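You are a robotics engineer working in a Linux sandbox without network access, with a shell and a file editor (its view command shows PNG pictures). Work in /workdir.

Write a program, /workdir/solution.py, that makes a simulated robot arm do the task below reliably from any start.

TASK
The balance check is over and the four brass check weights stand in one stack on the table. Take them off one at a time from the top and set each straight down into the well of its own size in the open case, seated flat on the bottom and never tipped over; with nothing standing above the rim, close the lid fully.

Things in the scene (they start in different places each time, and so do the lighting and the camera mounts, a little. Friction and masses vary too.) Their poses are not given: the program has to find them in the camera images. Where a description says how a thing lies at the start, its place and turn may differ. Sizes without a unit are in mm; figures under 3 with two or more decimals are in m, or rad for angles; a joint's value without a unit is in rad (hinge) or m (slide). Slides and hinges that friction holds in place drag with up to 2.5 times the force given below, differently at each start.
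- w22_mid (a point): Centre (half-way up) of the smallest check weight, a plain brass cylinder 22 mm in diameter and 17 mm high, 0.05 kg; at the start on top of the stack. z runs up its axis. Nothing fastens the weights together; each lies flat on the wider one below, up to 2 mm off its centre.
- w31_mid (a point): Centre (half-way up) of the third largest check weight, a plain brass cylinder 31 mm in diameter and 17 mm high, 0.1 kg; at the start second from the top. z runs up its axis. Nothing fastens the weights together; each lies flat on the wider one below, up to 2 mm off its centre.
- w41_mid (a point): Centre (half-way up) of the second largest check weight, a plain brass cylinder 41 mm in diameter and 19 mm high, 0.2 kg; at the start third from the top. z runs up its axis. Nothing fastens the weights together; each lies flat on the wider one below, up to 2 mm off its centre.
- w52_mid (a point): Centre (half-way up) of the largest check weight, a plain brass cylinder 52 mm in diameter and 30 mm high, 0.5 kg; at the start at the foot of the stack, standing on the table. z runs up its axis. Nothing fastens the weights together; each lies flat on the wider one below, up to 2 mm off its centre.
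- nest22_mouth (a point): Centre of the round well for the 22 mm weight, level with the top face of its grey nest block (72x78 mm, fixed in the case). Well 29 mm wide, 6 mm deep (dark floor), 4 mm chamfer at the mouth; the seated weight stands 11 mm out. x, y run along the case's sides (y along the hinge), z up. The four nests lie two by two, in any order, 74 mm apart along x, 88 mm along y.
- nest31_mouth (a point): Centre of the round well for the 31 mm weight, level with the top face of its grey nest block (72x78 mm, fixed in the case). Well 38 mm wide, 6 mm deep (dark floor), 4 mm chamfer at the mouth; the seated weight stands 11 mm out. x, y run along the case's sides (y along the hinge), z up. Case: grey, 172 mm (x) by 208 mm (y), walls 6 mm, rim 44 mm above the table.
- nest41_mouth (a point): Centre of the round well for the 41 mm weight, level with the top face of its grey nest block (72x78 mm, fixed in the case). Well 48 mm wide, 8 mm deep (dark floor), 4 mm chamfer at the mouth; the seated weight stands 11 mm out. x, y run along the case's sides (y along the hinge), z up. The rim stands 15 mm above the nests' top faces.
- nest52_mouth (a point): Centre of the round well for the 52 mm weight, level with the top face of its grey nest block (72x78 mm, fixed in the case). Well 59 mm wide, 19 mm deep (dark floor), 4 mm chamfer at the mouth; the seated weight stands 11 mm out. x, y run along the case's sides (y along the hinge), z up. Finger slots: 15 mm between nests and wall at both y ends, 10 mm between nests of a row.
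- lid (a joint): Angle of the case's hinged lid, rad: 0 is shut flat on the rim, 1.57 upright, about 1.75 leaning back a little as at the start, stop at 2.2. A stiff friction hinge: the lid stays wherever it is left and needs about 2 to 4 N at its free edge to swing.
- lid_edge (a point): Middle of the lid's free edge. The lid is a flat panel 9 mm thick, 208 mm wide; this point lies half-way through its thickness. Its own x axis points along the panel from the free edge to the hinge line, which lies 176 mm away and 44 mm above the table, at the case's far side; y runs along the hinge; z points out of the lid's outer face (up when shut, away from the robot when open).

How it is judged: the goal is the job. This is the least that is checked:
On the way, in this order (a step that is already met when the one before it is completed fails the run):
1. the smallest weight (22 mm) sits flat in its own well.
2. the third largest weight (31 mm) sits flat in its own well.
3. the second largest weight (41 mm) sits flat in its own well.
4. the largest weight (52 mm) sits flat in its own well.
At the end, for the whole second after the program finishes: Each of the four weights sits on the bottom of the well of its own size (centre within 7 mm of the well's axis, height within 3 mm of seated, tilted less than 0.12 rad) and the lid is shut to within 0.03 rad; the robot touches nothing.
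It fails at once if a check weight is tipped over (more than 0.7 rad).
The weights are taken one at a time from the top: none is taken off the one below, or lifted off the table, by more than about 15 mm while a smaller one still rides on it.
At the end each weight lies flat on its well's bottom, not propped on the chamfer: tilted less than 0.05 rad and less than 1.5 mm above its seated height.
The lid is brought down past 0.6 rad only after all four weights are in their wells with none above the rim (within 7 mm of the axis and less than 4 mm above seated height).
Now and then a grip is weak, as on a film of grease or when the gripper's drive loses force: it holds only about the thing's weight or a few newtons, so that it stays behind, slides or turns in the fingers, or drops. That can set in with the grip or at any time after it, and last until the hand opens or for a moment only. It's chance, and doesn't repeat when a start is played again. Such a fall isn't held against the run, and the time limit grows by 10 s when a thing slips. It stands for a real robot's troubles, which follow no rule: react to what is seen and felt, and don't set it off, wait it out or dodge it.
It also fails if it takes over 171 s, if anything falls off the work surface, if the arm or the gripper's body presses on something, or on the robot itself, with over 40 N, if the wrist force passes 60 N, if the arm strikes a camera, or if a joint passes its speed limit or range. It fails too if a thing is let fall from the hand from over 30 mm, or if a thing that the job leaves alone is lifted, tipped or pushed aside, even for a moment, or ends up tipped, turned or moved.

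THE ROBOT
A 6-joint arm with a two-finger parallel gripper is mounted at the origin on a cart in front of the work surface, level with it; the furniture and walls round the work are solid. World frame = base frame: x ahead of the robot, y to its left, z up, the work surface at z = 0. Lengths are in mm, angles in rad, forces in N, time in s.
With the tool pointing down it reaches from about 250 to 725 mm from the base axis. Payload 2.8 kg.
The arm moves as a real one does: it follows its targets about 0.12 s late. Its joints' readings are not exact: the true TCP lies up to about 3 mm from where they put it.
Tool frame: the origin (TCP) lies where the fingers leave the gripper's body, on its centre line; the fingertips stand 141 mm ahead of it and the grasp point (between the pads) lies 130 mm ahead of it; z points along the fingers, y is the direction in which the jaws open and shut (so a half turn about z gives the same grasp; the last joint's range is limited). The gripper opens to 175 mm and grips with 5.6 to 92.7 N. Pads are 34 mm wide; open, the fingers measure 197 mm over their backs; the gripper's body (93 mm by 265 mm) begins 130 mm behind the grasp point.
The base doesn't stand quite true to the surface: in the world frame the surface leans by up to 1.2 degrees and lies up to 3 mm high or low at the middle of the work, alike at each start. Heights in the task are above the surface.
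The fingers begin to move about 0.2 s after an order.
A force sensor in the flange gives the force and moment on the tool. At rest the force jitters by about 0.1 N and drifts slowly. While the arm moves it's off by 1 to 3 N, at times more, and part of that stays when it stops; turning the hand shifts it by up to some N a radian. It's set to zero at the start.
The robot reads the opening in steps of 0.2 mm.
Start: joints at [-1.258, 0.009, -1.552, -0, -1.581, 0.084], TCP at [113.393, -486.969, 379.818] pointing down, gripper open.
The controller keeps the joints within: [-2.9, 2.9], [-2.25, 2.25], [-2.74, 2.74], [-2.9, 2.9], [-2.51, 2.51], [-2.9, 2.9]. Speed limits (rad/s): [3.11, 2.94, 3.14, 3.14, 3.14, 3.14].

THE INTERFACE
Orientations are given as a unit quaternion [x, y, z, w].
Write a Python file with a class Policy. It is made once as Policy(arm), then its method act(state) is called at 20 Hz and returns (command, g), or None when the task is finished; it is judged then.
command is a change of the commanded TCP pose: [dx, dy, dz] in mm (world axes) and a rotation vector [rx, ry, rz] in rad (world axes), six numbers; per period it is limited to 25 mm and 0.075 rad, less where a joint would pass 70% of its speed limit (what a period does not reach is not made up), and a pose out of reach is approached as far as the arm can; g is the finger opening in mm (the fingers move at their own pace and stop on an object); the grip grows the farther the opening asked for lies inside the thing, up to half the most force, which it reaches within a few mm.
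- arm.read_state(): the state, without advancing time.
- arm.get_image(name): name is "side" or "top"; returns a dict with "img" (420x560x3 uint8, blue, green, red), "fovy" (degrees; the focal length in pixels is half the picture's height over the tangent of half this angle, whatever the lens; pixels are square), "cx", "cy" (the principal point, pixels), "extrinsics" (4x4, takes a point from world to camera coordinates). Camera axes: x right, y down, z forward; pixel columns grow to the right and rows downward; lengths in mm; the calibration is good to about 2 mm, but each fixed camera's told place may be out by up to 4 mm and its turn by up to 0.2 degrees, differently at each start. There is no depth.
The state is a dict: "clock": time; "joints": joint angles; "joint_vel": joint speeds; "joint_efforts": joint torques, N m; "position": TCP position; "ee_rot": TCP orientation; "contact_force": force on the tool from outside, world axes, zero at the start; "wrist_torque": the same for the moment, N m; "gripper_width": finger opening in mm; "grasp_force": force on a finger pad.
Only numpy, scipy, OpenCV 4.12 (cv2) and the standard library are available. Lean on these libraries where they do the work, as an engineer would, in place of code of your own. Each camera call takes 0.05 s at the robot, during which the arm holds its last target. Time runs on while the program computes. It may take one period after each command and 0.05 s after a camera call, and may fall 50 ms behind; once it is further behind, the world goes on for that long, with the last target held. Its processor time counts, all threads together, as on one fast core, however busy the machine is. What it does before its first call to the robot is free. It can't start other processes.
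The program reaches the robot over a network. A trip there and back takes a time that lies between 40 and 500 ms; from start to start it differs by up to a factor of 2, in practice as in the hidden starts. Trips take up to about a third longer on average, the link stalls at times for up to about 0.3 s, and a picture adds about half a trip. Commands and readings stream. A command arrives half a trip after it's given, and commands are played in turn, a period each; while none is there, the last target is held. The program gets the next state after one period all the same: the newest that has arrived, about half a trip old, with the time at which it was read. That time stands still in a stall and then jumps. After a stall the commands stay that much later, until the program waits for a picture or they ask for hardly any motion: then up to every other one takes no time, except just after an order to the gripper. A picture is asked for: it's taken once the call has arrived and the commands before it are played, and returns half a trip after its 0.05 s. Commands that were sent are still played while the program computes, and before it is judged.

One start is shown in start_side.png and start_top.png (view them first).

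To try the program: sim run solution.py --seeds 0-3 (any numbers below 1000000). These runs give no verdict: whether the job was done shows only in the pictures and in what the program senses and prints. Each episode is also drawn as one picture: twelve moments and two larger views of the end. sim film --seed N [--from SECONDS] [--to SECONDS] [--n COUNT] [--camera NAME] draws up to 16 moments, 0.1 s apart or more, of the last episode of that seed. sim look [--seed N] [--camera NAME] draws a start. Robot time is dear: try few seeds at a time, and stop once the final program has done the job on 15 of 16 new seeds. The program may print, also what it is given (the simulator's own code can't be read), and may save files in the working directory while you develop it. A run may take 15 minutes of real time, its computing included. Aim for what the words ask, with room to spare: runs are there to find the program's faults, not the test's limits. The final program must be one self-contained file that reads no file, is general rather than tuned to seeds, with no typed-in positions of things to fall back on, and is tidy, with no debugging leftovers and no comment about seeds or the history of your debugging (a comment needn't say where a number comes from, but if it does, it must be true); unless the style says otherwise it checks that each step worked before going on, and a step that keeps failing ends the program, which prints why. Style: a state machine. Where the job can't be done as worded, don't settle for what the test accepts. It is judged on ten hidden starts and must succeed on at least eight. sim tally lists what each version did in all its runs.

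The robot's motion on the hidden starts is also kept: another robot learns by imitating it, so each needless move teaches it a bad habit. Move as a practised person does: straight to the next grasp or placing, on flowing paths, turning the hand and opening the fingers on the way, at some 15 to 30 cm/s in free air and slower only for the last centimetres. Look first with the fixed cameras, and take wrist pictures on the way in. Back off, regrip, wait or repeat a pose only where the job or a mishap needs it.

View /workdir/start_side.png

View /workdir/start_top.png

```bash
cd /workdir; ls -la; sim --help; sim run --help; sim look --help; sim film --help; nproc; python3 -V
```

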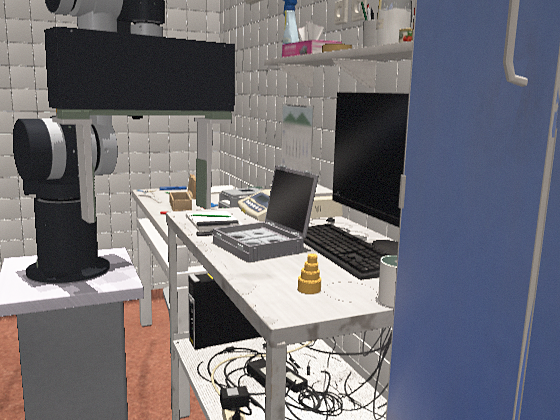

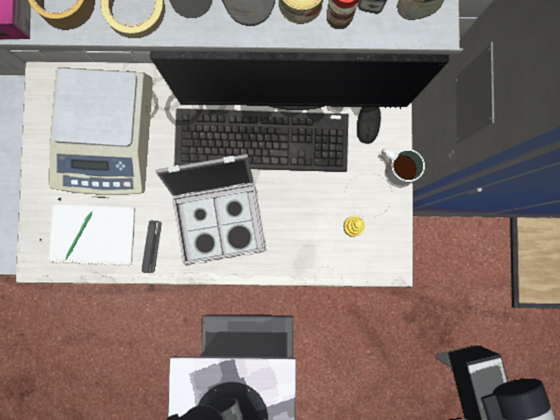

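```text
total 748
drwxr-xr-x  3 agent agent   4096 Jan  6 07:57 .
drwxr-xr-x 23 root  root    4096 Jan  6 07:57 ..
drwxr-xr-x  2 agent agent   4096 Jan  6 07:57 pics
-rw-r--r--  1 agent agent 432798 Jan  1  1970 start_side.png
-rw-r--r--  1 agent agent 317236 Jan  1  1970 start_top.png
usage: sim [-h] {run,look,film,tally} ...

positional arguments:
  {run,look,film,tally}

options:
  -h, --help            show this help message and exit
usage: sim run [-h] [--seeds SEEDS] [--film] program

positional arguments:
  program

options:
  -h, --help     show this help message and exit
  --seeds SEEDS
  --film
usage: sim look [-h] [--seed SEED] [--camera CAMERA]

options:
  -h, --help       show this help message and exit
  --seed SEED
  --camera CAMERA
usage: sim film [-h] [--seed SEED] [--from START] [--to STOP] [--n N]
                [--camera CAMERA]

options:
  -h, --help       show this help message and exit
  --seed SEED
  --from START
  --to STOP
  --n N
  --camera CAMERA
4
Python 3.13.15
```

```bash
cd /workdir; for s in 1 2 3; do sim look --seed $s; done; ls pics; python3 -c "import cv2,scipy,numpy;print(cv2.__version__,scipy.__version__,numpy.__version__)"; python3 -c "import matplotlib"; sim tally
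```

```text
picture: /workdir/pics/look_1.png
picture: /workdir/pics/look_2.png
picture: /workdir/pics/look_3.png
look_1.png
look_2.png
look_3.png
4.12.0 1.16.1 2.3.5
no runs yet
Traceback (most recent call last):
  File "<string>", line 1, in <module>
    import matplotlib
ModuleNotFoundError: No module named 'matplotlib'
```

View /workdir/pics/look_1.png

View /workdir/pics/look_2.png

View /workdir/pics/look_3.png

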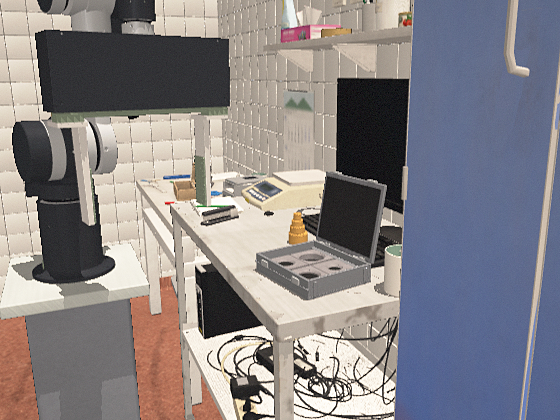

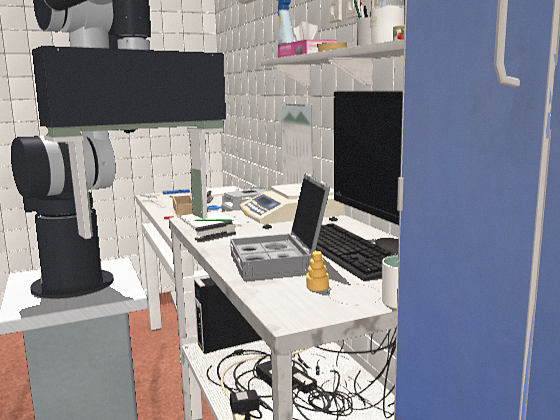

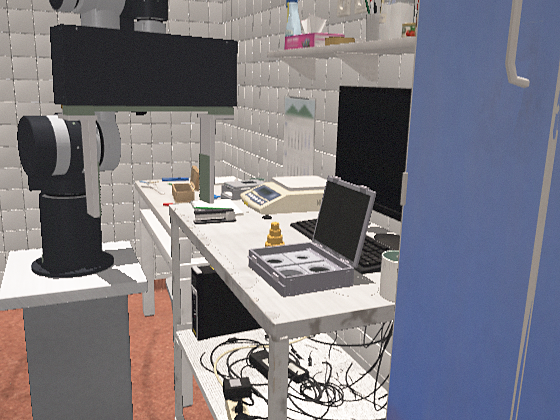

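```bash
cd /workdir; mkdir -p data; cat > probe.py <<'E'
import numpy as np, pickle, os, time
class Policy:
    def __init__(s, arm):
        s.arm=arm
    def act(s, st):
        d={'st':st}
        for n in ('top','side'):
            d[n]=[]
            for k in range(2):
                d[n].append(s.arm.get_image(n)); print(n, s.arm.read_state()['clock'])
        k=len(os.listdir('data'))
        pickle.dump(d,open('data/p%d.pkl'%time.time_ns(),'wb'))
        print(st)
        for n in ('top','side'):
            print({k:v for k,v in d[n][0].items() if k!='img'})
        return None
E
time sim run probe.py --seeds 0-1; ls data pics
```

```text
seed 0: ran (1.8 s)
  peaks (forces smoothed over 0.04 s; joint_speed as a share of its limit): {'wrist_N': 0.04, 'joint_speed': 0.0}
  printed:
    top 0.1
    top 0.2167
    side 0.3583
    side 0.475
    {'clock': 0.0, 'joints': array([-1.25841363e+00,  8.90771691e-03, -1.55296332e+00,  1.25668203e-04,
           -1.58090789e+00,  8.35467908e-02]), 'joint_vel': array([ 0.00017929, -0.00036627, -0.00045165, -0.00054141, -0.00234279,
           -0.00011863]), 'joint_efforts': array([-4.00855772e-01, -2.54434315e+01,  2.57120763e+01, -1.29275772e+00,
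            5.34387997e-02,  8.68860093e-03]), 'position': array([ 113.36778504, -486.80368874,  379.23045772]), 'ee_rot': array([ 7.83212825e-01, -6.21753420e-01, -4.58882867e-04, -3.81029921e-04]), 'contact_force': array([0., 0., 0.]), 'wrist_torque': array([-3.48337114e-05, -4.90121448e-04,  2.96479561e-04]), 'grasp_force': 0.0, 'gripper_width': 174.92100000000002}
    {'fovy': 40.81684599659353, 'cx': 276.950081333285, 'cy': 208.8733270721573, 'extrinsics': array([[ 4.15898615e-03, -9.99871670e-01, -1.54708410e-02,
            -9.79092845e+01],
           [-9.96776451e-01, -2.90555508e-03, -8.01764589e-02,
             5.23845945e+02],
           [ 8.01212184e-02,  1.57544227e-02, -9.96660619e-01,
             1.42940364e+03],
           [ 0.00000000e+00,  0.00000000e+00,  0.00000000e+00,
             1.00000000e+00]])}
    {'fovy': 43.39027402002143, 'cx': 285.4298341859092, 'cy': 202.06639506049416, 'extrinsics': array([[ 9.14109654e-01, -4.04927008e-01, -2.09202814e-02,
            -5.03286499e+02],
           [-9.64884174e-02, -1.67126310e-01, -9.81202722e-01,
             1.82096157e+02],
           [ 3.93819153e-01,  8.98945446e-01, -1.91842540e-01,
             1.25874635e+03],
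           [ 0.00000000e+00,  0.00000000e+00,  0.00000000e+00,
             1.00000000e+00]])}
seed 1: ran (1.88 s)
  peaks (forces smoothed over 0.04 s; joint_speed as a share of its limit): {'wrist_N': 0.04, 'joint_speed': 0.0}
  printed:
    top 0.1167
    top 0.2667
    side 0.4083
    side 0.5583
    {'clock': 0.0, 'joints': array([-1.25838895e+00,  8.93033625e-03, -1.55299774e+00,  1.01100537e-04,
           -1.58090092e+00,  8.36120745e-02]), 'joint_vel': array([-4.81246985e-04,  9.93646821e-05, -3.10765773e-04, -1.83619285e-04,
           -5.04715351e-04,  7.14822618e-04]), 'joint_efforts': array([-3.96181639e-01, -2.54716960e+01,  2.57227443e+01, -1.28955674e+00,
            7.72571403e-02,  2.01389480e-02]), 'position': array([ 113.37202068, -486.79803367,  379.20339123]), 'ee_rot': array([ 7.83200117e-01, -6.21769404e-01, -4.86545142e-04, -3.84658252e-04]), 'contact_force': array([0., 0., 0.]), 'wrist_torque': array([0.00568079, 0.00378697, 0.00214058]), 'grasp_force': 0.0, 'gripper_width': 174.92100000000002}
    {'fovy': 40.81684599659353, 'cx': 276.950081333285, 'cy': 208.8733270721573, 'extrinsics': array([[-1.93603362e-02, -9.99757879e-01, -1.04575586e-02,
            -1.07023445e+02],
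           [-9.98277309e-01,  1.99089679e-02, -5.51910099e-02,
             4.92891070e+02],
           [ 5.53858462e-02,  9.37102699e-03, -9.98421049e-01,
             1.43822790e+03],
           [ 0.00000000e+00,  0.00000000e+00,  0.00000000e+00,
             1.00000000e+00]])}
    {'fovy': 43.39027402002143, 'cx': 285.4298341859092, 'cy': 202.06639506049416, 'extrinsics': array([[ 9.18742808e-01, -3.94745911e-01, -9.34445321e-03,
            -5.08480618e+02],
           [-9.68408090e-02, -2.02321149e-01, -9.74519374e-01,
             1.58673541e+02],
           [ 3.82796957e-01,  8.96237591e-01, -2.24108613e-01,
             1.26248488e+03],
           [ 0.00000000e+00,  0.00000000e+00,  0.00000000e+00,
             1.00000000e+00]])}
2 run
data:
p1799222343263348578.pkl
p1799222343872140605.pkl

pics:
look_1.png
look_2.png
look_3.png

real	0m5.182s
user	0m0.030s
sys	0m0.010s
```

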